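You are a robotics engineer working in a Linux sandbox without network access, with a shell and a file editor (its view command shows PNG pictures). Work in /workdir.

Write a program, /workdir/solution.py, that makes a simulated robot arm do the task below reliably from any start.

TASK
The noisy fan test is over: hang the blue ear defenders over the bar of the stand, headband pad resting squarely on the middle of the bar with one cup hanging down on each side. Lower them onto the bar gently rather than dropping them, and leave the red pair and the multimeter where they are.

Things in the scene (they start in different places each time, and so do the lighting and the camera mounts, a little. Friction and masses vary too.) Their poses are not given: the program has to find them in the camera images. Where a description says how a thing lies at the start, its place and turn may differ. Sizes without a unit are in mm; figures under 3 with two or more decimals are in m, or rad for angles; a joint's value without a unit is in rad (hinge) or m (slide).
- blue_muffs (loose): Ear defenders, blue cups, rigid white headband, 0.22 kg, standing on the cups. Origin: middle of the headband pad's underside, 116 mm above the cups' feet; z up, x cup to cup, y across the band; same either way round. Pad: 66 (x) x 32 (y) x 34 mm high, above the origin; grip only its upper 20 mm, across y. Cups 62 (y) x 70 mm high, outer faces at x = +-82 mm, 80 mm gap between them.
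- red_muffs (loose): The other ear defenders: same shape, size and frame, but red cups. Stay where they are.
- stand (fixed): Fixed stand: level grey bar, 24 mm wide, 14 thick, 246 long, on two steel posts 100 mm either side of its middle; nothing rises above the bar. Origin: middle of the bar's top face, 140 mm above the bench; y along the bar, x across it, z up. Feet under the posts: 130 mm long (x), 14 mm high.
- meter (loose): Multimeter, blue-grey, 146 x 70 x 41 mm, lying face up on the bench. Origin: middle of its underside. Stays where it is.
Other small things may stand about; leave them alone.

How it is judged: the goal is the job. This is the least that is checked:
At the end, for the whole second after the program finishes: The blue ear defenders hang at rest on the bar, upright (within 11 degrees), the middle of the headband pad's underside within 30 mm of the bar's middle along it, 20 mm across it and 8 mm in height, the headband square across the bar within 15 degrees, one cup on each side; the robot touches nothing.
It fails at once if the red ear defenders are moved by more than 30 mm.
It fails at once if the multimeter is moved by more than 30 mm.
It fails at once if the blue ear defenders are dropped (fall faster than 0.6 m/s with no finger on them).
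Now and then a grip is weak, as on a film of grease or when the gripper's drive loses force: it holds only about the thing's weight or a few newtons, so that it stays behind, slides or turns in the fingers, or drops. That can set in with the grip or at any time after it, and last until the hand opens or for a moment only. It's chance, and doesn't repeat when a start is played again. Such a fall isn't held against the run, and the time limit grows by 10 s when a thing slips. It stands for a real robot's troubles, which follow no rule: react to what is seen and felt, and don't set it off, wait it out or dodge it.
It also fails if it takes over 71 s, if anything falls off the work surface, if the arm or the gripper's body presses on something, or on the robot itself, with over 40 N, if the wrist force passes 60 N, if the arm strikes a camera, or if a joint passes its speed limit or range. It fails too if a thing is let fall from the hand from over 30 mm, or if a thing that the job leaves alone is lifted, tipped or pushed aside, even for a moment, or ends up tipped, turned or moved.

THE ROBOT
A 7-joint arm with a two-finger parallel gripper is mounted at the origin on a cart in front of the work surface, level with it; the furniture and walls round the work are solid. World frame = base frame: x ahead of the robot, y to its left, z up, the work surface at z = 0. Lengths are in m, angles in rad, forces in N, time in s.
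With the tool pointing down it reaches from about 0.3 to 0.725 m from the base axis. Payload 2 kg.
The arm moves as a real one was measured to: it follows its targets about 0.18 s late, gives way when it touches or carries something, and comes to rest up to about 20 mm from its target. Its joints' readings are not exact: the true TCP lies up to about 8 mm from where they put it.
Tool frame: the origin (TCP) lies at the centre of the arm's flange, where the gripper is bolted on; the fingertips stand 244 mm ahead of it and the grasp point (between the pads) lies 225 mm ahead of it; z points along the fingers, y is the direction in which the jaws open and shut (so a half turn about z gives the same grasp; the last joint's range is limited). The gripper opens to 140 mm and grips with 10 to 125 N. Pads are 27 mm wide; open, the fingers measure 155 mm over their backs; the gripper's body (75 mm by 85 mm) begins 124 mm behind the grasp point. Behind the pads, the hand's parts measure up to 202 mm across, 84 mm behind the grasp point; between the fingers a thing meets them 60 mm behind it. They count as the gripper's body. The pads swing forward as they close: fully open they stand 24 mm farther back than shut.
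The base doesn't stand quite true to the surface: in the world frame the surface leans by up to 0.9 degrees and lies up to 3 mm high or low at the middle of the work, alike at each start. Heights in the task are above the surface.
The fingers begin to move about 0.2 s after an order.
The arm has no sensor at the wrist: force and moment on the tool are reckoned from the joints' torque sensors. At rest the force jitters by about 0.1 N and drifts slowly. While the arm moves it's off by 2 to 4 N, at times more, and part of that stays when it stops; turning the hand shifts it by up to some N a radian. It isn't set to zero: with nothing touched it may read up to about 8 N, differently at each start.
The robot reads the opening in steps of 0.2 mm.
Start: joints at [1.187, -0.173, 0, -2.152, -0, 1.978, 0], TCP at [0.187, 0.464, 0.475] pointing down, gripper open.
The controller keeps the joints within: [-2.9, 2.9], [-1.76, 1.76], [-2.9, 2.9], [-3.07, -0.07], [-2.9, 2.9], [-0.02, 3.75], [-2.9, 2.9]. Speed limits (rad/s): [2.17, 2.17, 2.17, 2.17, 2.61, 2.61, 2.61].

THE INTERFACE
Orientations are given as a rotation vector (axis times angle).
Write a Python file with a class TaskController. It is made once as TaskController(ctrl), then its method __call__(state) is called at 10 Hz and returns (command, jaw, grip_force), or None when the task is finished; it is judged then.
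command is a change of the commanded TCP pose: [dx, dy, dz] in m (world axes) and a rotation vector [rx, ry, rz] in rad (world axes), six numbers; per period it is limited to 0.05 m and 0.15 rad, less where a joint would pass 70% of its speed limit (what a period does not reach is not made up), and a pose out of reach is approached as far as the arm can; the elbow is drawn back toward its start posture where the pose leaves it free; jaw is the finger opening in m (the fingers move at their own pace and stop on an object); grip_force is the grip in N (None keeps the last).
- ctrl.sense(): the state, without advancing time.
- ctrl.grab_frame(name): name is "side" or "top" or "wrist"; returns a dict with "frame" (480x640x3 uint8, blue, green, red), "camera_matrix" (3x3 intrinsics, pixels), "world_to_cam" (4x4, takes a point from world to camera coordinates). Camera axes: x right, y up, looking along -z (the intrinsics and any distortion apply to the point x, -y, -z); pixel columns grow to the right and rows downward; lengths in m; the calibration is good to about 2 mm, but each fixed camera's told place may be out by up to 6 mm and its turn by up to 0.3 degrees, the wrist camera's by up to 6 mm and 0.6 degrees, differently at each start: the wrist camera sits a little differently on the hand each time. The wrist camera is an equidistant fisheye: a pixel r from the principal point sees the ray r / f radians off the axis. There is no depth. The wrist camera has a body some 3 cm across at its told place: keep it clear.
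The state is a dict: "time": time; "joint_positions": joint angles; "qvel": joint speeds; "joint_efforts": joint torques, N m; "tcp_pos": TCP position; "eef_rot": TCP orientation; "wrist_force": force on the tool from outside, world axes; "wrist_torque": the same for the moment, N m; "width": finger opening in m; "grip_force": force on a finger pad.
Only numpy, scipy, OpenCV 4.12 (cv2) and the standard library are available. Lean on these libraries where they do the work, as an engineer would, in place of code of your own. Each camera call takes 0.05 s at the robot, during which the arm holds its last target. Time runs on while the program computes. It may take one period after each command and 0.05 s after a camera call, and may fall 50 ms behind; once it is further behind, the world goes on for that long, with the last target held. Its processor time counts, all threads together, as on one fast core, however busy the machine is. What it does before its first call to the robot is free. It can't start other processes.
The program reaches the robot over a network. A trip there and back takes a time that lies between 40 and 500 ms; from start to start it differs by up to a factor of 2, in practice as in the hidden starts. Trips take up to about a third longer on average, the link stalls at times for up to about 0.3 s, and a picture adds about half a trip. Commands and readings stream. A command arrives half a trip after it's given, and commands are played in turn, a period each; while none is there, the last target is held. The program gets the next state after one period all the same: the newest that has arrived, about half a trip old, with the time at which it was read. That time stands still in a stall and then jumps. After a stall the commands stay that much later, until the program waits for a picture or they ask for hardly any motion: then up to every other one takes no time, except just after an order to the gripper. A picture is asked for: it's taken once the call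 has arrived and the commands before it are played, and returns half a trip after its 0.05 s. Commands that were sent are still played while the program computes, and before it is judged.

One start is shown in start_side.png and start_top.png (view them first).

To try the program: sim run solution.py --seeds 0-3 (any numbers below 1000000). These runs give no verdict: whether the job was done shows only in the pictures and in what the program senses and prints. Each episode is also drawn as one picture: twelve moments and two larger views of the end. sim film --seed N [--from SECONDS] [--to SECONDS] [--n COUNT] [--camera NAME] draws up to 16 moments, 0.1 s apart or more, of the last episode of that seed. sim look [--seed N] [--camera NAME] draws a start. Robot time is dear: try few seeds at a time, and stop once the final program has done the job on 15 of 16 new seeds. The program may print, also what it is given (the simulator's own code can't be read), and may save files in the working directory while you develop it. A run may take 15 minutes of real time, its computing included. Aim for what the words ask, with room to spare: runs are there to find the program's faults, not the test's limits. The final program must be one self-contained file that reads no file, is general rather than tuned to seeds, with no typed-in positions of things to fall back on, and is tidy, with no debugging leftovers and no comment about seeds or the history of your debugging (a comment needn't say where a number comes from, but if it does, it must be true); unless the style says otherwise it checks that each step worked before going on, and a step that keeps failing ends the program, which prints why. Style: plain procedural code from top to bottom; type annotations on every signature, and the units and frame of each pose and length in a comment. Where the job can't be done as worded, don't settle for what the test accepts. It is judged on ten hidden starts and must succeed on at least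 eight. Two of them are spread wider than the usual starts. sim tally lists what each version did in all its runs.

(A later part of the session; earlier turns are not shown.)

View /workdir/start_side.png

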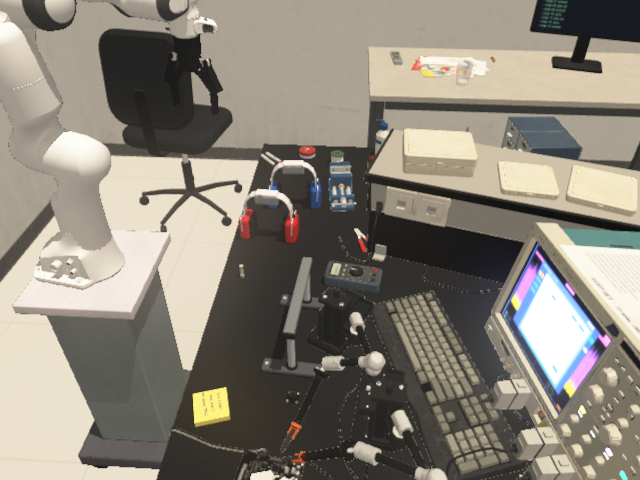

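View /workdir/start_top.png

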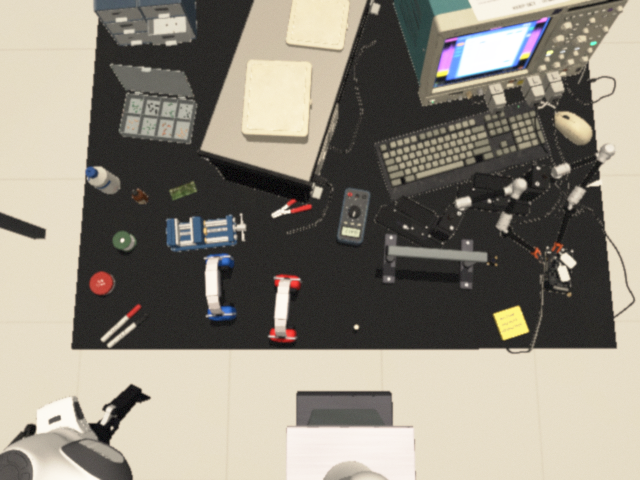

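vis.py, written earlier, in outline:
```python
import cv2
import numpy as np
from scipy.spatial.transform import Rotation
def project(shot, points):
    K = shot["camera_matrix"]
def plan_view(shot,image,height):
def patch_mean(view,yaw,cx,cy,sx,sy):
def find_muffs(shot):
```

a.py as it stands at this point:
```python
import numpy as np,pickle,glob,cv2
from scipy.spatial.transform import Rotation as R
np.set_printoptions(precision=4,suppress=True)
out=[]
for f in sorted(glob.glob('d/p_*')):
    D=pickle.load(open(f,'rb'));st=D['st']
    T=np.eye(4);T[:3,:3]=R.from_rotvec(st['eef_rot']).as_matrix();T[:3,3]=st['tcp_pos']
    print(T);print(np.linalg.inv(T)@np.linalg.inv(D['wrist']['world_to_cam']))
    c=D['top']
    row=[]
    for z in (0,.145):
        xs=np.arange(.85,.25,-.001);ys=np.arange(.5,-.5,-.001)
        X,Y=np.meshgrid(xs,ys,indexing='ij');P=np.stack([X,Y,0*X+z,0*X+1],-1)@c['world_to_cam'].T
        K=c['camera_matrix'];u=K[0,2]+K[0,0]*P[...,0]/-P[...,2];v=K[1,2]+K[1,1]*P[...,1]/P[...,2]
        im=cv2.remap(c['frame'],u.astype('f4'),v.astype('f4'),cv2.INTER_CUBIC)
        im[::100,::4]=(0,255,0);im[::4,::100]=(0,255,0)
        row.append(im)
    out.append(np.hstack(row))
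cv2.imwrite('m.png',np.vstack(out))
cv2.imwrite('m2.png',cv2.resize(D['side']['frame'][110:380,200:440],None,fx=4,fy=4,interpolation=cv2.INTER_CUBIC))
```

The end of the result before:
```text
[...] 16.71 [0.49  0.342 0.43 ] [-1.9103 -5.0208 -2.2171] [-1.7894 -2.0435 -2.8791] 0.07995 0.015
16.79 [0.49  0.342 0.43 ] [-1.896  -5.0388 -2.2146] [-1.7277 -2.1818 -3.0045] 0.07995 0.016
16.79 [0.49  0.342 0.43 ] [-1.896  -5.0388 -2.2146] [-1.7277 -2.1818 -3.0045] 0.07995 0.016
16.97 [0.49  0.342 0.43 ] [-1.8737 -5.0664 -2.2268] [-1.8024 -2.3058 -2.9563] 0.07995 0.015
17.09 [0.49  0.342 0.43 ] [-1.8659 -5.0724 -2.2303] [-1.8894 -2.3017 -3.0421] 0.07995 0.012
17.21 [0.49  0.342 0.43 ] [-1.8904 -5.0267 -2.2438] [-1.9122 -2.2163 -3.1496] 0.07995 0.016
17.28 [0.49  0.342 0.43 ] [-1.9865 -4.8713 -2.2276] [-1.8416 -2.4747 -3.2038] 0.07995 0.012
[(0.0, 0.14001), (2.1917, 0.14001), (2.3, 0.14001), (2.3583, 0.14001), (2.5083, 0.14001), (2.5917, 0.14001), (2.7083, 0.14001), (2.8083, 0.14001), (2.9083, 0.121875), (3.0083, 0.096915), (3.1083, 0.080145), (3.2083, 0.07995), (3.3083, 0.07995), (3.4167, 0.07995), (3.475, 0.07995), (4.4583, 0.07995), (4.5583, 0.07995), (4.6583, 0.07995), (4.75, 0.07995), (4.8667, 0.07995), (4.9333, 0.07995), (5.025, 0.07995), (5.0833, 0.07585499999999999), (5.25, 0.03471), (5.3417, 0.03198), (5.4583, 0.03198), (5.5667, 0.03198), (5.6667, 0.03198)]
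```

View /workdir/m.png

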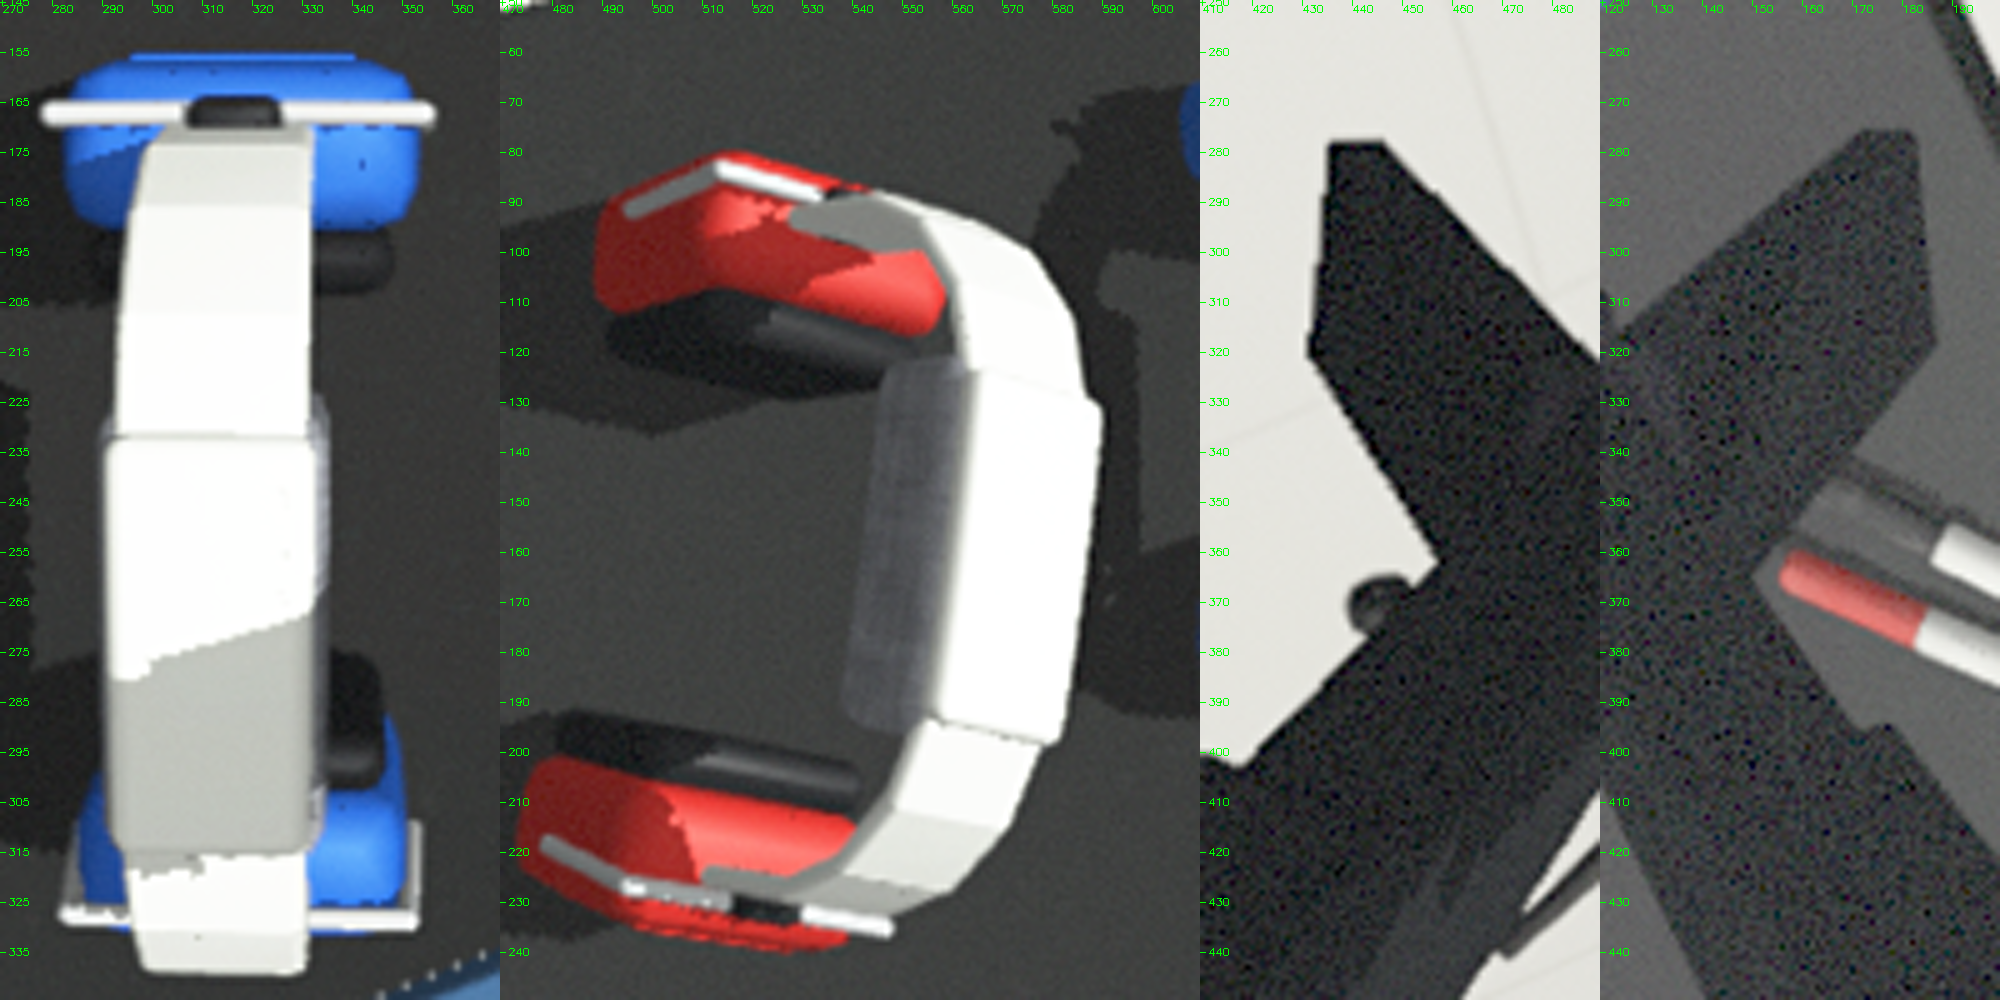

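```bash
cd /workdir; cat > c.py <<'E'
from vis import *
import pickle,glob
from scipy.optimize import least_squares
np.set_printoptions(precision=2,suppress=True,linewidth=150)
L,F=pickle.load(open(sorted(glob.glob('d/q_*'))[0],'rb'))
f=F[1];st=f['st'];Rt=Rotation.from_rotvec(st['eef_rot'])
def fp(p):
    w,z,t=p[3:]
    P=np.array([[-w,-70,z],[-w,-70-t,z],[w,-70,z],[-w,70,z],[-w,70+t,z],[w,70,z]])+p[:3]
    return project(f,Rt.apply(P/1e3)+st['tcp_pos'])
U=np.array([(435.2,277.8),(446.3,277.8),(430.6,320),(182.5,275.7),(172,275.5),(187,319)])
print(fp(np.array([0,0,0,13.5,220,7])))
r=least_squares(lambda p:np.r_[(fp(p)-U).ravel(),p[4]-220],[0,0,0,13.5,220,7]);print(r.x,r.fun)
obs={5:[('w',-1,-1,279.8,167),('w',-1,1,354.3,167.2),('w',1,-1,283,327.3),('w',1,1,351.5,328.5),('p',-1,-1,291.2,232),('p',-1,1,332.3,232),('p',1,-1,292.2,315),('p',1,1,331.8,315),
('1',-1,-1,293.5,207.5),('1',-1,1,331.5,207.5),('2',-1,-1,296.3,185.7),('2',-1,1,331.7,185.7),('3',-1,-1,299.3,173),('3',-1,1,332,173)],
8:[('w',-1,-1,514,83.3),('b',-1,-1,495.5,91.8),('w',1,-1,496,226.8),('w',1,1,546.5,235.3),('b',1,-1,479,218.5),('p',-1,-1,564.5,123.8),('p',-1,1,589.8,130.5),('p',1,-1,557.3,193),('p',1,1,581.5,198),
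('1',-1,1,584.5,112.5),('2',-1,1,575.5,99.5),('3',-1,1,561.5,92),('1',1,1,571.5,215),('2',1,1,559.5,227.5),('3',1,1,546,232.5),('1',1,-1,548,210),('2',1,-1,538,222.5)]}
def res(p):
    M={'p':[33,p[27],34]};M.update({k:p[12+3*i:15+3*i] for i,k in enumerate('wb123')});o=[]
    for j,i in enumerate(obs):
        q=p[6*j:6*j+6];R=Rotation.from_rotvec(q[3:]/1e3)
        for k,sx,sy,u,v in obs[i]: o+=list(project(F[i],(R.apply(np.array(M[k])*[sx,sy,1])+q[:3])/1e3)-(u,v))
        o+=[q[3]/30,q[4]/30,(q[2]-116)/10]
    return o
r=least_squares(res,[486,338,116,0,0,-314,480,150,116,0,0,-450,72,35,-42,72,35,-80,50,15,20,65,15,5,72,15,-15,16]);print(r.x[:12],r.x[12:27].reshape(-1,3),r.x[27],r.fun,sep='\n')
def back(i,q,u,v,z):
    R=Rotation.from_rotvec(q[3:]/1e3)
    return least_squares(lambda a:project(F[i],(R.apply([*a,z])+q[:3])/1e3)-(u,v),[0,0]).x
q=r.x[:6]
for a in[(318,155.3,-58),(318,157,-54),(340,190.5,-52),(282.3,178,-54),(353.3,178,-54),(335,250,22),(290,250,22),(315,338.8,6),(340,164.7,-40),(340,169.6,-40)]:print(a,back(5,q,*a))
E
python3 c.py
```

```text
[[431.6  268.44]
 [443.6  268.29]
 [427.72 314.06]
 [178.62 267.8 ]
 [167.28 267.6 ]
 [183.36 312.68]]
[  4.2   -2.14  -0.64  12.87 220.     6.57] [-0.25 -0.66 -0.17 -0.85  0.41  0.1   0.03  0.78 -0.18  0.74  0.11 -0.08  0.  ]
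[ 499.82  331.83   91.58   17.37   -8.66 -292.46  480.24  153.1    84.43   -6.92   -0.52 -438.96]
[[  79.75   34.37  -45.42]
 [  78.46   32.24 -100.07]
 [  49.99   14.51   23.21]
 [  65.18   13.97    6.88]
 [  75.22   13.76  -18.29]]
15.24840811734023
[ 0.19  0.07 -0.01 -0.06  0.23  0.07 -0.41  0.13 -0.05 -0.26  0.17  0.07  0.44  0.01 -0.13  0.74 -0.02 -0.29  0.27 -0.1  -0.07  0.24 -0.29  0.32
  0.08 -0.47 -0.44 -0.44  0.58 -0.29 -2.44 -0.48 -0.79 -0.43 -0.03 -0.04 -0.04  0.5  -0.84  0.43  0.07  0.57 -1.76  0.05 -0.87 -0.64  0.31  0.02
  0.65 -0.4   0.48 -0.16  0.26  1.03  1.48  0.25 -0.25  0.22 -0.19 -0.68  0.1   0.34  0.34 -0.41  1.11 -0.23 -0.02 -3.16]
(318, 155.3, -58) [-90.71   0.36]
(318, 157, -54) [-89.02   0.54]
(340, 190.5, -52) [-57.46  21.42]
(282.3, 178, -54) [-69.17 -33.45]
(353.3, 178, -54) [-69.34  33.93]
(335, 250, 22) [-16.79  17.22]
(290, 250, 22) [-16.42 -17.73]
(315, 338.8, 6) [66.85  0.69]
(340, 164.7, -40) [-81.89  21.14]
(340, 169.6, -40) [-77.42  21.16]
```

```bash
cd /workdir; sed -i "s/'p':\[33,/'p':[30,/" c.py; python3 c.py | grep -v '^ *\[\[4'; ls
```

```text
 [443.6  268.29]
 [427.72 314.06]
 [178.62 267.8 ]
 [167.28 267.6 ]
 [183.36 312.68]]
[  4.2   -2.14  -0.64  12.87 220.     6.57] [-0.25 -0.66 -0.17 -0.85  0.41  0.1   0.03  0.78 -0.18  0.74  0.11 -0.08  0.  ]
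[ 493.61  334.71  114.08   16.68  -11.11 -292.36  475.54  136.01  109.14   -3.64   -0.19 -438.19]
[[ 73.51  31.67 -39.59]
 [ 72.44  29.65 -90.34]
 [ 46.    13.35  24.08]
 [ 60.01  12.86   8.95]
 [ 69.3   12.68 -14.39]]
14.027899632876146
[ 0.23  0.09 -0.04 -0.04  0.23  0.17 -0.41  0.22 -0.03  0.19  0.15  0.52  0.43 -0.49 -0.13  0.23 -0.   -0.32  0.25 -0.14 -0.06  0.21 -0.3   0.29
  0.08 -0.49 -0.44 -0.46  0.56 -0.37 -0.19 -0.57 -0.74 -0.45 -0.04 -0.07 -0.08  0.5  -0.9   0.45  0.07  0.48 -1.25 -0.01 -0.41 -0.62 -0.12  0.07
  0.22 -0.38  0.53 -0.15  0.28  1.03  1.49  0.27 -0.28  0.25 -0.22 -0.66  0.06  0.35  0.32 -0.41  1.09 -0.12 -0.01 -0.69]
(318, 155.3, -58) [-83.81   0.02]
(318, 157, -54) [-82.21   0.21]
(340, 190.5, -52) [-52.55  19.82]
(282.3, 178, -54) [-63.56 -31.73]
(353.3, 178, -54) [-63.71  31.58]
(335, 250, 22) [-15.2   15.85]
(290, 250, 22) [-14.86 -16.43]
(315, 338.8, 6) [62.51  0.52]
(340, 164.7, -40) [-75.47  19.55]
(340, 169.6, -40) [-71.28  19.57]
a.py
b.py
c.py
d
m.png
m2.png
pics
probe.py
start_side.png
start_top.png
t.py
vis.py
```

```bash
cd /workdir; cat > solution.py <<'E'
"""Hang the blue ear defenders ("muffs") over the middle of the stand's bar.

The top camera finds the muffs and the stand roughly. The wrist camera, first checked against the
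fingertips, then measures both relative to the hand, so that calibration errors cancel.

Units: m, rad, s, N; px in pictures. A pose is a 4x4 matrix from a thing's frame to the world frame
(x ahead of the robot, y to its left, z up from the bench) unless its comment names another frame.
  tool frame:  origin at the flange, z along the fingers, y the way the jaws move
  hand frame:  the tool frame turned z up, with its origin where that of well held muffs lies
  muffs frame: origin mid underside of the pad, z up, x cup to cup (the wrist camera is at -x)
  stand frame: origin mid top face of the bar, z up, y along the bar
"""
from dataclasses import dataclass
from typing import Any, Generator, Optional

import cv2
import numpy as np
from scipy.ndimage import map_coordinates
from scipy.optimize import least_squares
from scipy.spatial.transform import Rotation

Command = tuple[np.ndarray, float, float]  # TCP step (m, rad; world axes), jaw (m), grip (N)
Steps = Generator[Command, None, Any]      # a procedure that gives one command each period

PERIOD = 0.1             # s
ATTEMPTS = 3

# The things.
MUFFS_HEIGHT = 0.116     # m, muffs' origin above the cups' feet
PAD_HEIGHT = 0.034       # m, along muffs z
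PAD_WIDTH = 0.032        # m, along muffs y
BAR_HEIGHT = 0.140       # m, stand's origin above the bench

# The grip.
TIP_REACH = 0.244        # m, fingertips along tool z
GRIP_DEPTH = 0.017       # m, fingertips below the top of the pad
JAW_OPEN = 0.070         # m between the pads
GRIP_FORCE = 50.0        # N
HAND_IN_TOOL = np.diag([1.0, -1.0, -1.0, 1.0])  # pose of the hand in the tool frame, m
HAND_IN_TOOL[2, 3] = TIP_REACH + PAD_HEIGHT - GRIP_DEPTH

# The moves; heights are those of the hand's origin, along world z.
LOOK_GAP = 0.050         # m above the muffs' origin, for pictures with the fingers clear
TRIAL_LIFT = 0.018       # m, lift after which the grip is checked
LANDING_GAP = 0.012      # m above the bar, where the slow landing begins
CARRY_HEIGHT = 0.295     # m above the bench: the cups clear the bar and the other pair
FAST, SLOW, CREEP = 0.22, 0.10, 0.015  # m/s, mean speeds
TURN_SPEED = 0.8         # rad/s, mean

# The plan of the work area that the top camera's picture is redrawn on: world x and y, m.
PLAN_STEP = 0.004
PLAN_X, PLAN_Y = np.meshgrid(np.arange(0.22, 0.82, PLAN_STEP), np.arange(-0.68, 0.68, PLAN_STEP))
IN_REACH = (np.hypot(PLAN_X, PLAN_Y) > 0.3) & (np.hypot(PLAN_X, PLAN_Y) < 0.76)

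WHITE, BLUE, DARK = range(3)  # picture channels in which an edge can be sought


class StepFailed(Exception):
    """A step did not work; the message says why."""


@dataclass
class Outline:
    """Points on a thing's edges as the wrist camera sees them."""
    points: np.ndarray    # n x 3, m, the thing's frame
    tangents: np.ndarray  # n x 3 unit vectors along the edge, the thing's frame
    outward: np.ndarray   # n x 3 unit vectors pointing off the thing, the thing's frame
    channels: np.ndarray  # n, the channel in which the thing is brighter than what lies behind


@dataclass
class Robot:
    """What is known of the robot and what it has been told."""
    ctrl: Any
    state: dict
    target: np.ndarray          # commanded hand pose, m, world frame
    jaw: float                  # commanded opening, m
    hand_in_camera: np.ndarray  # pose of the hand in the wrist camera's frame as told, m
    mount_error: np.ndarray     # pose at which the wrist camera sees the hand, m, hand frame
    holding: bool = False


# ---------------------------------------------------------------- poses

def make_pose(position: Any, rotvec: Any = (0.0, 0.0, 0.0)) -> np.ndarray:
    """Pose from a position (m) and a rotation vector (rad), both in the parent frame."""
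    pose = np.eye(4)
    pose[:3, :3] = Rotation.from_rotvec(rotvec).as_matrix()
    pose[:3, 3] = position
    return pose


def transform(pose: np.ndarray, points: np.ndarray) -> np.ndarray:
    """Take points (... x 3, m) from a pose's own frame to its parent frame."""
    return points @ pose[:3, :3].T + pose[:3, 3]


def displaced(pose: np.ndarray, change: np.ndarray) -> np.ndarray:
    """A world pose shifted (m) and turned about its origin (rad) by six numbers in world axes."""
    result = make_pose(pose[:3, 3] + change[:3], change[3:])
    result[:3, :3] = result[:3, :3] @ pose[:3, :3]
    return result


def difference(goal: np.ndarray, start: np.ndarray) -> np.ndarray:
    """The shift (m) and turn (rad), in world axes, from one world pose to another."""
    turn = Rotation.from_matrix(goal[:3, :3] @ start[:3, :3].T).as_rotvec()
    return np.r_[goal[:3, 3] - start[:3, 3], turn]


def yaw_of(pose: np.ndarray) -> float:
    """Heading (rad) of a pose's x axis in its parent frame."""
    return float(np.arctan2(pose[1, 0], pose[0, 0]))


def level_at(pose: np.ndarray, height: float) -> np.ndarray:
    """The upright world pose with the same place and heading at a height (m, world z)."""
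    return make_pose((pose[0, 3], pose[1, 3], height), (0.0, 0.0, yaw_of(pose)))


def above(pose: np.ndarray, gap: float) -> np.ndarray:
    """The upright world pose a gap (m, along world z) above a world pose."""
    return level_at(pose, pose[2, 3] + gap)


def hand_pose(state: dict) -> np.ndarray:
    """World pose (m) of the hand according to the joints."""
    return make_pose(state["tcp_pos"], state["eef_rot"]) @ HAND_IN_TOOL


def project(shot: dict, points: np.ndarray) -> np.ndarray:
    """Pixels (column, row) at which a picture shows points (... x 3, m, world frame)."""
    rays = transform(shot["world_to_cam"], points) * (1.0, -1.0, -1.0)
    if shot.get("fisheye"):
        radius = np.maximum(np.hypot(rays[..., :1], rays[..., 1:2]), 1e-9)
        plane = rays[..., :2] * np.arctan2(radius, rays[..., 2:]) / radius
    else:
        plane = rays[..., :2] / rays[..., 2:]
    return plane * np.diag(shot["camera_matrix"])[:2] + shot["camera_matrix"][:2, 2]


# ---------------------------------------------------------------- top camera: rough poses

def plan_view(shot: dict, image: np.ndarray, height: float) -> np.ndarray:
    """Redraw an image on the plan, true to scale for what lies at a height (m, world z)."""
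    pixels = project(shot, np.dstack([PLAN_X, PLAN_Y, np.full_like(PLAN_X, height)]))
    return cv2.remap(image.astype(np.float32), pixels.astype(np.float32), None, cv2.INTER_LINEAR)


def patch_mean(plan: np.ndarray, yaw: float, offset: float, size: tuple[float, float]) -> np.ndarray:
    """For a thing at each place of the plan, heading yaw (rad), the mean over a rectangle on it.

    The rectangle's size (x, y) and its offset along x are in m, in the thing's frame.
    """
    cells = int(np.hypot(abs(offset) + size[0] / 2, size[1] / 2) / PLAN_STEP) + 1
    y, x = np.mgrid[-cells:cells + 1, -cells:cells + 1] * PLAN_STEP
    inside = np.minimum(size[0] / 2 - np.abs(x * np.cos(yaw) + y * np.sin(yaw) - offset),
                        size[1] / 2 - np.abs(y * np.cos(yaw) - x * np.sin(yaw)))
    kernel = np.clip(inside / PLAN_STEP + 0.5, 0.0, 1.0).astype(np.float32)
    return cv2.filter2D(plan, -1, kernel / kernel.sum())


def best_pose(scores: list[np.ndarray], yaws: np.ndarray, height: float) -> tuple[np.ndarray, float]:
    """The world pose (m) at a height (m, world z) that scores best, and its score.

    Of the two headings half a turn apart, the one that suits the last joint's range is taken.
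    """
    stack = np.where(IN_REACH, scores, -np.inf)
    turn, row, column = np.unravel_index(np.argmax(stack), stack.shape)
    x, y = PLAN_X[row, column], PLAN_Y[row, column]  # m, world frame
    yaw = yaws[turn] + np.pi * np.round((np.arctan2(y, x) / 2 - yaws[turn]) / np.pi)
    return make_pose((x, y, height), (0.0, 0.0, yaw)), float(stack[turn, row, column])


def find_muffs(shot: dict) -> np.ndarray:
    """Rough world pose (m) of the upright blue muffs: a white band with blue at both ends."""
    blue, green, red = cv2.split(shot["frame"].astype(np.float32))
    cups = plan_view(shot, np.clip((blue - np.maximum(green, red) - 30) / 40, 0, 1), 0.06)
    band = plan_view(shot, np.clip((shot["frame"].min(axis=2) - 90.0) / 50, 0, 1), 0.145)
    yaws, scores = np.radians(np.arange(-90, 90, 6)), []
    for yaw in yaws:
        ends = np.minimum(*(patch_mean(cups, yaw, x, (0.03, 0.066)) for x in (-0.07, 0.07)))
        strip = 2 * patch_mean(band, yaw, 0.0, (0.12, 0.028)) - 1
        scores.append(np.sqrt(np.maximum(ends, 0)) * strip)
    pose, score = best_pose(scores, yaws, MUFFS_HEIGHT)
    if score < 0.2:
        raise StepFailed("the top camera sees no upright blue ear defenders")
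    return pose


def find_stand(shot: dict) -> np.ndarray:
    """Rough world pose (m) of the stand: an even strip, brighter than both its flanks."""
    plan = plan_view(shot, np.log(cv2.cvtColor(shot["frame"], cv2.COLOR_BGR2GRAY) + 10.0), BAR_HEIGHT)
    yaws, scores = np.radians(np.arange(-90, 90, 4)), []
    for yaw in yaws:
        strip = patch_mean(plan, yaw, 0.0, (0.016, 0.238))
        variance = patch_mean(plan * plan, yaw, 0.0, (0.016, 0.238)) - strip * strip
        flank = np.maximum(*(patch_mean(plan, yaw, x, (0.012, 0.24)) for x in (-0.022, 0.022)))
        scores.append(strip - flank - 1.5 * np.sqrt(np.maximum(variance, 0)))
    pose, score = best_pose(scores, yaws, BAR_HEIGHT)
    if score < 0.2:
        raise StepFailed("the top camera does not see the stand")
    return pose


# ---------------------------------------------------------------- wrist camera: exact poses

def make_outline(edges: list[tuple]) -> Outline:
    """Sample edges (start, end, outward, channel, count) and their mirror images in y.

    Start and end are in mm, in the thing's frame.
    """
    rows = []
    for start, end, outward, channel, count in edges:
        tangent = np.subtract(end, start) / np.linalg.norm(np.subtract(end, start))
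        for mirror in np.array([[1, 1, 1], [1, -1, 1]]):
            rows += [(point * mirror / 1000, tangent * mirror, outward * mirror, channel)
                     for point in np.linspace(start, end, count)]
    return Outline(*(np.array(column) for column in zip(*rows)))


NEAR, FAR, OUT, IN = (-1, 0, 0), (1, 0, 0), (0, 1, 0), (0, -1, 0)
FINGERS = make_outline([  # mm, tool frame, jaws fully open
    ((-11, 70, 220), (11, 70, 220), IN, DARK, 10),         # tip, gripping side
    ((-13, 71.5, 220), (-13, 75, 220), NEAR, DARK, 6),     # tip, camera side
    ((13, 70, 215), (13, 70, 175), FAR, DARK, 10),         # far edge of the pad
    ((-13, 76.6, 215), (-13, 76.6, 170), NEAR, DARK, 10),  # back of the pad
])
MUFFS = make_outline([  # mm, muffs frame
    ((-27, 14, 33), (27, 14, 33), OUT, WHITE, 6),          # top of the pad
    ((-36, 13, 29), (-46, 13, 24), OUT, WHITE, 3),         # band
    ((-48, 13, 22), (-60, 13, 9), OUT, WHITE, 4),
    ((38, 13, 28), (58, 13, 11), OUT, WHITE, 4),
    ((60, 2, 9), (60, 10, 9), FAR, WHITE, 4),              # where the band bends out of sight
    ((-75, 19, -40), (-75, 31, -40), NEAR, WHITE, 4),      # wire yokes
    ((-71, 19, -40), (-71, 31, -40), FAR, WHITE, 4),
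    ((71, 22, -40), (71, 30, -40), NEAR, WHITE, 3),
    ((75, 22, -40), (75, 30, -40), FAR, WHITE, 3),
    ((-82, 3, -56), (-82, 18, -56), NEAR, BLUE, 4),        # cups
    ((-68, 31, -54), (-59, 31, -54), OUT, BLUE, 4),
    ((-52, 20, -53), (-52, 24, -53), FAR, BLUE, 2),
])
STAND = make_outline([  # mm, stand frame
    ((-12, 30, -3), (-12, 114, -3), NEAR, WHITE, 16),      # bar
    ((12, 30, -2), (12, 114, -2), FAR, WHITE, 16),
    ((-8, 120, -1), (8, 120, -1), OUT, WHITE, 8),          # where the black end cap begins
])


def wrist_shot(robot: Robot) -> dict:
    """A wrist picture with its "channels" and with "hand", the hand's world pose (m) just then."""
    shot = dict(robot.ctrl.grab_frame("wrist"), fisheye=True)
    shot["hand"] = np.linalg.inv(shot["world_to_cam"]) @ robot.hand_in_camera
    shot["world_to_cam"] = robot.hand_in_camera @ robot.mount_error @ np.linalg.inv(shot["hand"])
    blue, green, red = cv2.split(cv2.GaussianBlur(shot["frame"].astype(np.float32), (0, 0), 0.8))
    shot["channels"] = np.stack([np.minimum(np.minimum(blue, green), red),
                                 np.maximum(blue - red, 0),
                                 -60 * np.log(np.minimum((blue + green + red) / 3, 160) + 15)])
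    robot.state = robot.ctrl.sense()
    return shot


def edge_normals(shot: dict, outline: Outline, pose: np.ndarray) -> np.ndarray:
    """Outward unit normals, in the picture, of an outline at a world pose (m)."""
    pixels, ahead, outside = (project(shot, transform(pose, outline.points + 0.001 * way))
                              for way in (0.0, outline.tangents, outline.outward))
    normals = (ahead - pixels)[:, ::-1] * (1.0, -1.0)
    normals *= np.sign(np.sum(normals * (outside - pixels), axis=1, keepdims=True))
    return normals / np.linalg.norm(normals, axis=1, keepdims=True)


def contrast(shot: dict, outline: Outline, pixels: np.ndarray, reach: np.ndarray) -> np.ndarray:
    """Brightness just inside less that just outside pixels (m x n x 2); reach is n x 2, px."""
    result = np.zeros(pixels.shape[:2])
    for channel in np.unique(outline.channels):
        mine = outline.channels == channel
        for side in (-1, 1):
            places = (pixels[:, mine] + side * reach[mine]).astype(np.float32)
            result[:, mine] -= side * cv2.remap(shot["channels"][channel], places, None, cv2.INTER_LINEAR)
    return result


def search_outline(shot: dict, outline: Outline, guess: np.ndarray, span: float, turn: float) -> np.ndarray:
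    """The best matching world pose within span (m, world x and y) and turn (rad) of a guess."""
    ticks = np.linspace(-span, span, 25)
    shifts = np.stack(np.meshgrid(ticks, ticks, [0.0]), axis=-1).reshape(-1, 1, 3)  # m, world axes
    best_score, best = -np.inf, guess
    for yaw in np.unique(np.linspace(-turn, turn, 9)):
        pose = displaced(guess, np.array([0, 0, 0, 0, 0, yaw]))
        pixels = project(shot, transform(pose, outline.points) + shifts)
        scores = np.tanh(contrast(shot, outline, pixels, 2.5 * edge_normals(shot, outline, pose)) / 60).sum(axis=1)
        if scores.max() > best_score:
            best_score, best = scores.max(), displaced(pose, np.r_[shifts[scores.argmax(), 0], 0, 0, 0])
    return best


def fit_outline(shot: dict, outline: Outline, guess: np.ndarray, slack: np.ndarray) -> tuple[np.ndarray, float]:
    """Snap a nearly right world pose (m) to the picture's edges; also the share of edges matched.

    slack is how far the guess may be out: a shift (m) and a turn (rad) in world axes.
    """
    def misfit(change: np.ndarray) -> np.ndarray:
        shown = project(shot, transform(displaced(guess, change * slack), outline.points))
        return np.r_[np.sum((shown - edges) * normals, axis=1)[seen], change]  # px, then shares of slack

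    change = np.zeros(6)
    for reach in (6.0, 4.0, 2.5):  # px
        pose = displaced(guess, change * slack)
        pixels, normals = project(shot, transform(pose, outline.points)), edge_normals(shot, outline, pose)
        offsets = np.arange(-reach, reach + 0.01, 0.125)  # px along the normals
        profiles = contrast(shot, outline, pixels + offsets[:, None, None] * normals, normals)
        edges = pixels + offsets[profiles.argmax(axis=0), None] * normals
        seen = profiles.max(axis=0) > 10
        fit = least_squares(misfit, change, loss="cauchy", f_scale=reach / 4, max_nfev=15)
        change = fit.x
    return displaced(guess, change * slack), float(np.sum(np.abs(fit.fun[:-6]) < 1.5) / len(seen))


def calibrate_wrist_camera(robot: Robot) -> None:
    """Learn how the camera really sits from where it sees the open fingers. The arm must be at rest."""
    hand = hand_pose(robot.state)  # m, world frame
    robot.hand_in_camera, robot.mount_error = np.eye(4), np.eye(4)
    shot = wrist_shot(robot)
    tool = search_outline(shot, FINGERS, hand @ np.linalg.inv(HAND_IN_TOOL), 0.012, 0.0)  # m, world frame
    tool, share = fit_outline(shot, FINGERS, tool, np.array([0.005, 0.005, 0.005, 1e-4, 1e-4, 0.01]))
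    if share < 0.5:
        raise StepFailed("the wrist camera does not see the fingertips")
    robot.hand_in_camera = shot["world_to_cam"] @ hand
    robot.mount_error = np.linalg.inv(hand) @ tool @ HAND_IN_TOOL


def see_muffs(shot: dict, guess: np.ndarray, tilt: float = 0.005) -> np.ndarray:
    """World pose (m) of the muffs near a guessed one, which may be tilted wrongly by tilt (rad)."""
    pose = search_outline(shot, MUFFS, guess, 0.027, 0.16)
    pose, share = fit_outline(shot, MUFFS, pose, np.array([0.01, 0.01, 0.015, tilt, tilt, 0.1]))
    if share < 0.5:
        raise StepFailed("the wrist camera does not see the ear defenders where they should be")
    return pose


def see_stand(shot: dict, guess: np.ndarray) -> np.ndarray:
    """World pose (m) of the stand near a guessed one."""
    pose = search_outline(shot, STAND, above(guess, 0.0), 0.027, 0.1)
    pose, share = fit_outline(shot, STAND, pose, np.array([0.01, 0.01, 0.008, 0.003, 0.003, 0.1]))
    if share < 0.4:
        raise StepFailed("the wrist camera does not see the bar where it should be")
    return pose


# ---------------------------------------------------------------- arm and gripper

def pad_in_jaws(state: dict) -> bool:
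    """Whether the jaws have stopped at the width of the pad (to within 6 mm)."""
    return abs(state["width"] - PAD_WIDTH) < 0.006


def step_to(robot: Robot, target: np.ndarray) -> Steps:
    """Command a hand pose (m, world frame) for one period, and watch the grip."""
    tool_in_hand = np.linalg.inv(HAND_IN_TOOL)
    change = difference(target @ tool_in_hand, robot.target @ tool_in_hand)
    robot.target = target
    yield change, robot.jaw, GRIP_FORCE
    if robot.holding and not pad_in_jaws(robot.state):
        robot.holding = False
        raise StepFailed("the ear defenders slipped out of the fingers")


def pause(robot: Robot, duration: float) -> Steps:
    """Hold the target for a duration (s)."""
    for _ in range(round(duration / PERIOD)):
        yield from step_to(robot, robot.target)


def move_by(robot: Robot, change: np.ndarray, speed: float) -> Steps:
    """Shift (m) and turn (rad) the hand in world axes, with least jerk, at a mean speed (m/s)."""
    start, distance = robot.target, np.linalg.norm(change[:3])
    duration = max(distance / speed, 2.8 * np.sqrt(distance), np.linalg.norm(change[3:]) / TURN_SPEED, 0.2)
    for share in np.linspace(0, 1, int(np.ceil(duration / PERIOD)) + 1)[1:]:
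        yield from step_to(robot, displaced(start, change * share**3 * (10 - 15 * share + 6 * share**2)))


def move_to(robot: Robot, goal: np.ndarray, speed: float) -> Steps:
    """Send the hand straight to a world pose (m) at a mean speed (m/s); it stops a little off."""
    yield from move_by(robot, difference(goal, robot.target), speed)


def rise(robot: Robot, distance: float, speed: float) -> Steps:
    """Move the hand by a distance (m, along world z) at a mean speed (m/s)."""
    yield from move_by(robot, np.array([0, 0, distance, 0, 0, 0]), speed)


def look(robot: Robot) -> Steps:
    """Let the arm come to rest and return a wrist picture."""
    yield from pause(robot, 0.5)
    return wrist_shot(robot)


def open_jaws(robot: Robot) -> Steps:
    """Let go, and wait until the jaws are open."""
    robot.holding, robot.jaw = False, JAW_OPEN
    for _ in range(30):
        yield from pause(robot, PERIOD)
        if robot.state["width"] > JAW_OPEN - 0.005:
            return
    raise StepFailed("the jaws do not open")


def close_jaws(robot: Robot) -> Steps:
    """Close the jaws, and wait until they rest on the pad."""
    robot.jaw, since = 0.0, None
    for _ in range(30):
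        yield from pause(robot, PERIOD)
        since = (since or robot.state["time"]) if pad_in_jaws(robot.state) else None
        if since and robot.state["time"] > since + 0.15:
            robot.holding = True
            return
    raise StepFailed("the jaws did not close on the pad")


# ---------------------------------------------------------------- the job

def is_small(error: np.ndarray, sideways: float, vertical: float) -> bool:
    """Whether a shift and turn (m, rad; world axes) is within the limits (m) and 2 degrees."""
    return np.hypot(*error[:2]) < sideways and abs(error[2]) < vertical and np.linalg.norm(error[3:]) < 0.035


def grasp(robot: Robot, muffs: np.ndarray) -> Steps:
    """Grip the pad of the muffs at a rough world pose (m); return their exact world pose."""
    yield from move_to(robot, above(muffs, LOOK_GAP + 0.04), FAST)
    yield from move_to(robot, above(muffs, LOOK_GAP), SLOW)
    for _ in range(7):
        shot = yield from look(robot)
        muffs = see_muffs(shot, above(muffs, 0.0))
        error = difference(above(muffs, 0.0), shot["hand"])  # m, rad; world axes
        if is_small(error, 0.003, 0.002):
            yield from close_jaws(robot)
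            return muffs
        if np.hypot(*error[:2]) > 0.008:  # line up before the fingers go down beside the pad
            error[2] = max(error[2] + 0.03, 0.0) if error[2] > -0.03 else error[2] + 0.03
        yield from move_by(robot, error, SLOW)
    raise StepFailed("the hand does not settle round the pad")


def lift(robot: Robot, muffs: np.ndarray) -> Steps:
    """Lift the muffs from their world pose (m) to carrying height, once they are seen to follow."""
    yield from rise(robot, TRIAL_LIFT, SLOW)
    shot = yield from look(robot)
    held = see_muffs(shot, above(shot["hand"], -TRIAL_LIFT / 3))  # m, world frame
    if shot["hand"][2, 3] - held[2, 3] > 0.006:
        yield from rise(robot, min(muffs[2, 3] - held[2, 3], 0.0), SLOW)
        yield from open_jaws(robot)
        raise StepFailed("the ear defenders slid in the fingers on lifting")
    yield from rise(robot, CARRY_HEIGHT - held[2, 3], FAST)


def bring_over_bar(robot: Robot, stand: np.ndarray) -> Steps:
    """Bring the pad just over the stand at a rough world pose (m); return its exact world pose."""
    yield from move_to(robot, level_at(stand, robot.target[2, 3]), FAST)
    for _ in range(7):
        shot = yield from look(robot)
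        stand = see_stand(shot, stand)
        held = see_muffs(shot, shot["hand"])  # m, world frame
        error = difference(above(stand, LANDING_GAP), held)  # m, rad; world axes
        if is_small(error, 0.003, 0.005):
            return stand, error
        if np.hypot(*error[:2]) > 0.018:  # line up before the cups go down beside the bar
            error[2] = max(error[2], 0.0)
        yield from move_by(robot, error, SLOW)
    raise StepFailed("the ear defenders do not settle over the bar")


def land(robot: Robot, stand: np.ndarray, error: np.ndarray) -> Steps:
    """Lower the pad until the bar is felt to bear it."""
    free_force = robot.state["wrist_force"][2]  # N, world z
    yield from move_by(robot, error - (0, 0, LANDING_GAP + 0.002, 0, 0, 0), CREEP)
    for _ in range(5):
        shot = yield from look(robot)
        see_stand(shot, stand), see_muffs(shot, shot["hand"])
        if robot.state["wrist_force"][2] - free_force > 2.5:
            return
        yield from rise(robot, -0.003, CREEP)
    raise StepFailed("the bar is not felt under the pad")


def release(robot: Robot, stand: np.ndarray) -> Steps:
    """Let go, back off, and check that the muffs hang well on the stand (world pose, m)."""
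    yield from open_jaws(robot)
    yield from rise(robot, LOOK_GAP + 0.01, SLOW)
    shot = yield from look(robot)
    stand = see_stand(shot, stand)
    hung = np.linalg.inv(stand) @ see_muffs(shot, stand, tilt=0.1)  # m, stand frame
    across, along, height = 1000 * hung[:3, 3]  # mm, stand frame
    turn, tilt = np.degrees([yaw_of(hung), np.arccos(min(hung[2, 2], 1.0))])
    report = (f"{across:.1f} mm across, {along:.1f} mm along and {height:.1f} mm above the bar's middle, "
              f"turned {turn:.1f} and tilted {tilt:.1f} degrees")
    if abs(across) > 9 or abs(along) > 15 or abs(height) > 7 or abs(turn) > 8 or tilt > 8:
        raise StepFailed(f"the ear defenders hang badly: {report}")
    print(f"Done: the ear defenders hang {report}.")


def hang_muffs(robot: Robot) -> Steps:
    """The whole job."""
    home = level_at(robot.target, CARRY_HEIGHT)  # m, world frame; out of the top camera's way
    calibrate_wrist_camera(robot)
    shot = robot.ctrl.grab_frame("top")
    stand = find_stand(shot)  # m, world frame
    robot.jaw = JAW_OPEN
    for attempt in range(1, ATTEMPTS + 1):
        muffs = find_muffs(shot)  # m, world frame
        try:
            muffs = yield from grasp(robot, muffs)
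            yield from lift(robot, muffs)
            stand, error = yield from bring_over_bar(robot, stand)
            yield from land(robot, stand, error)
            yield from release(robot, stand)
            return
        except StepFailed as failure:
            print(f"Attempt {attempt}: {failure}.")
            if robot.holding:
                raise
        yield from open_jaws(robot)
        yield from move_to(robot, level_at(robot.target, CARRY_HEIGHT), FAST)
        yield from move_to(robot, home, FAST)
        shot = robot.ctrl.grab_frame("top")
    raise StepFailed(f"{ATTEMPTS} attempts failed")


class TaskController:
    """Plays the job's commands, one each period."""

    def __init__(self, ctrl: Any) -> None:
        state = ctrl.sense()
        self.robot = Robot(ctrl, state, hand_pose(state), state["width"], np.eye(4), np.eye(4))
        self.steps = hang_muffs(self.robot)

    def __call__(self, state: dict) -> Optional[Command]:
        self.robot.state = state
        try:
            return next(self.steps, None)
        except StepFailed as failure:
            print(f"Giving up: {failure}.")
            return None
E
cat > devtail.py <<'E'

import pickle as _pk, time as _tm
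np.set_printoptions(precision=1,suppress=True,linewidth=170)
_LOG=[];_FR=[];_FIT=[];_R=[]
_fo=fit_outline
def fit_outline(shot,outline,guess,slack):
    p,s=_fo(shot,outline,guess,slack)
    n=[k for k,v in globals().items() if v is outline][0]
    st=_R[0].state
    rel=np.linalg.inv(hand_pose(st))@p@HAND_IN_TOOL if n=='FINGERS' else np.linalg.inv(shot['hand'])@p
    print(f"  {st['time']:.1f} {n} w",p[:3,3]*1e3,'inhand',rel[:3,3]*1e3,np.degrees(Rotation.from_matrix(rel[:3,:3]).as_rotvec()),f"sh {s:.2f} F",st['wrist_force'],f"w {st['width']*1e3:.1f} g {st['grip_force']:.0f}")
    _FIT.append((len(_FR)-1,n,p,project(shot,transform(p,outline.points)),shot['world_to_cam'],shot['hand'],guess))
    return p,s
class _C:
    def __init__(s,c): s.c=c
    def sense(s): return s.c.sense()
    def grab_frame(s,n):
        f=s.c.grab_frame(n);_FR.append(dict(f,name=n,t=s.c.sense()['time']));return f
_T=TaskController
class TaskController(_T):
    def __init__(s,c): super().__init__(_C(c));_R.append(s.robot)
    def __call__(s,st):
        r=super().__call__(st);_LOG.append(dict(st,target=s.robot.target,jaw=s.robot.jaw))
        if r is None:
            n='/workdir/d/r_%d.pkl'%(_tm.time_ns()//1000%10**10);print('LOG',n);_pk.dump((_LOG,_FR,_FIT),open(n,'wb'))
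        return r
E
cat > dev.sh <<'E'
cat solution.py devtail.py > dev.py; sim run dev.py --seeds $1 > last.txt; cat last.txt >> all.txt
awk '/^seed [0-9]+:/{s=$2;sub(":","",s)} /LOG/{system("mv "$2" d/s"s".pkl")}' last.txt
E
cat > show.py <<'E'
import pickle,sys,cv2,numpy as np
L,F,FIT=pickle.load(open(f'd/s{sys.argv[1]}.pkl','rb'))
out=[]
for i,f in enumerate(F):
    im=cv2.resize(f['frame'],None,fx=2,fy=2)
    for r in FIT:
        if r[0]==i:
            for u in r[3]: cv2.circle(im,tuple((u*2+.5).round().astype(int).tolist()),2,(0,255,0) if r[1]=='STAND' else (255,0,255),-1)
    out.append(cv2.resize(im[180:800,220:1040],None,fx=.6,fy=.6,interpolation=cv2.INTER_AREA))
out=out[int(sys.argv[2]) if len(sys.argv)>2 else 0:][:16]
while len(out)%4: out.append(out[0]*0)
cv2.imwrite('m.png',np.vstack([np.hstack(out[i:i+4]) for i in range(0,len(out),4)]))
E
bash dev.sh 1-2; cat last.txt; python3 show.py 2
```

View /workdir/m.png

```text
seed 1: ran (26.48 s, 1.72 s of it while the program computed)
  peaks (forces smoothed over 0.04 s; joint_speed as a share of its limit): {'wrist_N': 3.21, 'joint_speed': 0.43}
  printed:
      0.3 FINGERS w [191.1 464.8 476.5] inhand [ 2.6 -3.1  2.9] [-0.   0.   0.2] sh 1.00 F [-0.2 -3.4 -1.1] w 140.0 g 0
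      4.9 MUFFS w [524.5 330.9 117.6] inhand [  2.4 -12.3 -45. ] [-1.4 -1.   5.9] sh 0.94 F [ 0.3 -1.1 -1.5] w 70.0 g 0
      6.4 MUFFS w [524.2 330.7 118.1] inhand [  0.4  -0.4 -31.5] [-0.8  0.2  0.3] sh 0.99 F [-0.6 -0.8 -0.4] w 70.0 g 0
      8.0 MUFFS w [524.  331.  118.1] inhand [-1.2  0.2  1.5] [-1.1  0.4  0. ] sh 0.97 F [ 0.5 -1.6  0.6] w 70.0 g 0
      10.4 MUFFS w [526.4 335.6 127.1] inhand [-1.3 -0.5  1.2] [-0.5  1.3  0. ] sh 0.92 F [-0.2 -1.5 -3.2] w 28.9 g 49
      14.5 STAND w [509.7 -12.9 127.5] inhand [   8.7  -22.3 -171.6] [-1.1 -1.2  0.7] sh 0.88 F [-3.3 -1.5 -4.5] w 28.9 g 49
      14.5 MUFFS w [497.    2.3 301.1] inhand [-2.  -0.5  1.4] [-0.6  0.2  0. ] sh 0.89 F [-3.3 -1.5 -4.5] w 28.9 g 49
      16.0 STAND w [508.6 -13.1 128.6] inhand [  -2.    -1.8 -172.2] [-0.2  0.3  2.1] sh 0.86 F [-4.5 -2.9 -4.2] w 28.9 g 49
      16.0 MUFFS w [507.6 -12.7 302.1] inhand [-2.  -0.5  1.3] [-0.6  0.2  0. ] sh 0.88 F [-4.5 -2.9 -4.2] w 28.9 g 49
      18.9 STAND w [508.2 -10.2 132.3] inhand [ 3.   6.4 -8. ] [0.5 0.1 0.1] sh 0.65 F [-3.7 -4.7 -1.2] w 28.9 g 49
      18.9 MUFFS w [505.8 -18.4 141.7] inhand [-1.9 -0.6  1.4] [-0.6  0.3 -0.1] sh 0.80 F [-3.7 -4.7 -1.2] w 28.9 g 49
      20.4 STAND w [508.6 -10.3 132.2] inhand [ 0.3 -1.7 -8.2] [-0.5  0.5 -0.1] sh 0.70 F [-4.3 -5.9 -3.1] w 28.9 g 49
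      20.4 MUFFS w [506.1 -10.2 141.7] inhand [-1.9 -0.7  1.2] [-0.6  0.2 -0.2] sh 0.79 F [-4.3 -5.9 -3.1] w 28.9 g 49
      22.3 STAND w [508.4 -10.3 132.3] inhand [-1.2 -1.  -6.7] [-0.5  0.6 -0.3] sh 0.71 F [-5.9 -5.2  2.1] w 28.9 g 49
      22.3 MUFFS w [508.1 -10.1 140.2] inhand [-1.4 -0.6  1.3] [-0.6  0.3 -0.1] sh 0.82 F [-5.9 -5.2  2.1] w 28.9 g 49
      24.9 STAND w [508.3 -11.7 131.1] inhand [-12.9   1.  -59.1] [-0.2  1.5 -0.4] sh 0.84 F [-3.9 -2.7 -1.6] w 70.0 g 0
      24.9 MUFFS w [503.6  -9.4 135.4] inhand [-16.5   4.9 -54.7] [-0.3 -0.7  1.8] sh 0.97 F [-3.9 -2.7 -1.6] w 70.0 g 0
    Done: the ear defenders hang -3.7 mm across, 3.8 mm along and 4.3 mm above the bar's middle, turned 2.2 and tilted 2.3 degrees.
    LOG /workdir/d/r_5989455104.pkl
seed 2: ran (29.23 s, 1.66 s of it while the program computed)
  peaks (forces smoothed over 0.04 s; joint_speed as a share of its limit): {'wrist_N': 3.62, 'joint_speed': 0.33}
  printed:
      0.6 FINGERS w [186.6 468.3 474.8] inhand [4.2 2.3 1.3] [ 0.  -0.  -0.4] sh 0.96 F [-0.2 -0.3 -3.2] w 140.0 g 0
      5.9 MUFFS w [488.5 334.1 117.6] inhand [  4.4   2.6 -45.5] [2.5 0.5 0.3] sh 0.98 F [-3.2 -1.9 -0.9] w 70.0 g 0
      8.0 MUFFS w [488.3 334.2 117.8] inhand [ 0.2 -0.1  0.7] [1.3 0.7 1.4] sh 0.92 F [-4.  -1.1 -2.7] w 70.0 g 0
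      11.0 MUFFS w [490.5 338.4 126.3] inhand [0.8 0.1 0.1] [0.5 0.6 0.9] sh 0.84 F [-2.6 -2.4 -7.5] w 28.9 g 49
      15.6 STAND w [ 485.9 -105.   124.4] inhand [  12.4   -9.2 -177.9] [ 0.1 -0.8  4.1] sh 0.90 F [-2.3  0.2 -5.9] w 28.9 g 49
      15.6 MUFFS w [480.1 -92.6 302.6] inhand [0.4 0.2 0.2] [0.5 0.2 0.9] sh 0.83 F [-2.3  0.2 -5.9] w 28.9 g 49
      18.8 STAND w [ 485.6 -102.8  130.2] inhand [ 0.8  7.1 -6.8] [ 1.4 -0.   0.6] sh 0.82 F [-2.3 -1.4 -4.3] w 28.9 g 49
      18.8 MUFFS w [ 483.3 -109.2  137.5] inhand [0.3 0.2 0.3] [0.5 0.1 0.9] sh 0.83 F [-2.3 -1.4 -4.3] w 28.9 g 49
      20.6 STAND w [ 485.8 -102.9  130.2] inhand [ 1.3  0.3 -7.2] [ 0.5 -0.   0.9] sh 0.85 F [-2.1 -2.2 -6.1] w 28.9 g 49
      20.6 MUFFS w [ 484.8 -102.7  137.7] inhand [0.3 0.2 0.3] [0.5 0.1 0.9] sh 0.84 F [-2.1 -2.2 -6.1] w 28.9 g 49
      22.7 STAND w [ 485.7 -102.9  130.6] inhand [-0.3 -0.1 -3.3] [0.4 0.4 0.9] sh 0.80 F [-1.5 -2.6 -5.2] w 28.9 g 49
      22.7 MUFFS w [ 486.2 -102.7  134.3] inhand [0.2 0.2 0.5] [0.6 0.1 0.9] sh 0.83 F [-1.5 -2.6 -5.2] w 28.9 g 49
      24.4 STAND w [ 485.7 -102.9  130.5] inhand [-0.3 -0.1 -3.3] [0.4 0.4 0.9] sh 0.82 F [-2.1 -2.7 -3.2] w 28.9 g 49
      24.4 MUFFS w [ 486.1 -102.7  134.4] inhand [0.1 0.2 0.6] [0.6 0.2 0.9] sh 0.88 F [-2.1 -2.7 -3.2] w 28.9 g 49
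      27.5 STAND w [ 485.  -103.9  129.1] inhand [-10.6  -1.4 -59.6] [0.4 1.9 1. ] sh 0.86 F [-3.  -3.4 -3.1] w 70.0 g 0
      27.5 MUFFS w [ 486.4 -103.6  134.1] inhand [ -9.1  -0.7 -54.7] [1.  2.6 1.5] sh 0.98 F [-3.  -3.4 -3.1] w 70.0 g 0
    Done: the ear defenders hang 1.3 mm across, 0.7 mm along and 5.0 mm above the bar's middle, turned 0.5 and tilted 1.0 degrees.
    LOG /workdir/d/r_5991525155.pkl
seed 1 drawn, picture: /workdir/pics/film_5_1.png
seed 2 drawn, picture: /workdir/pics/film_5_2.png
2 run
```

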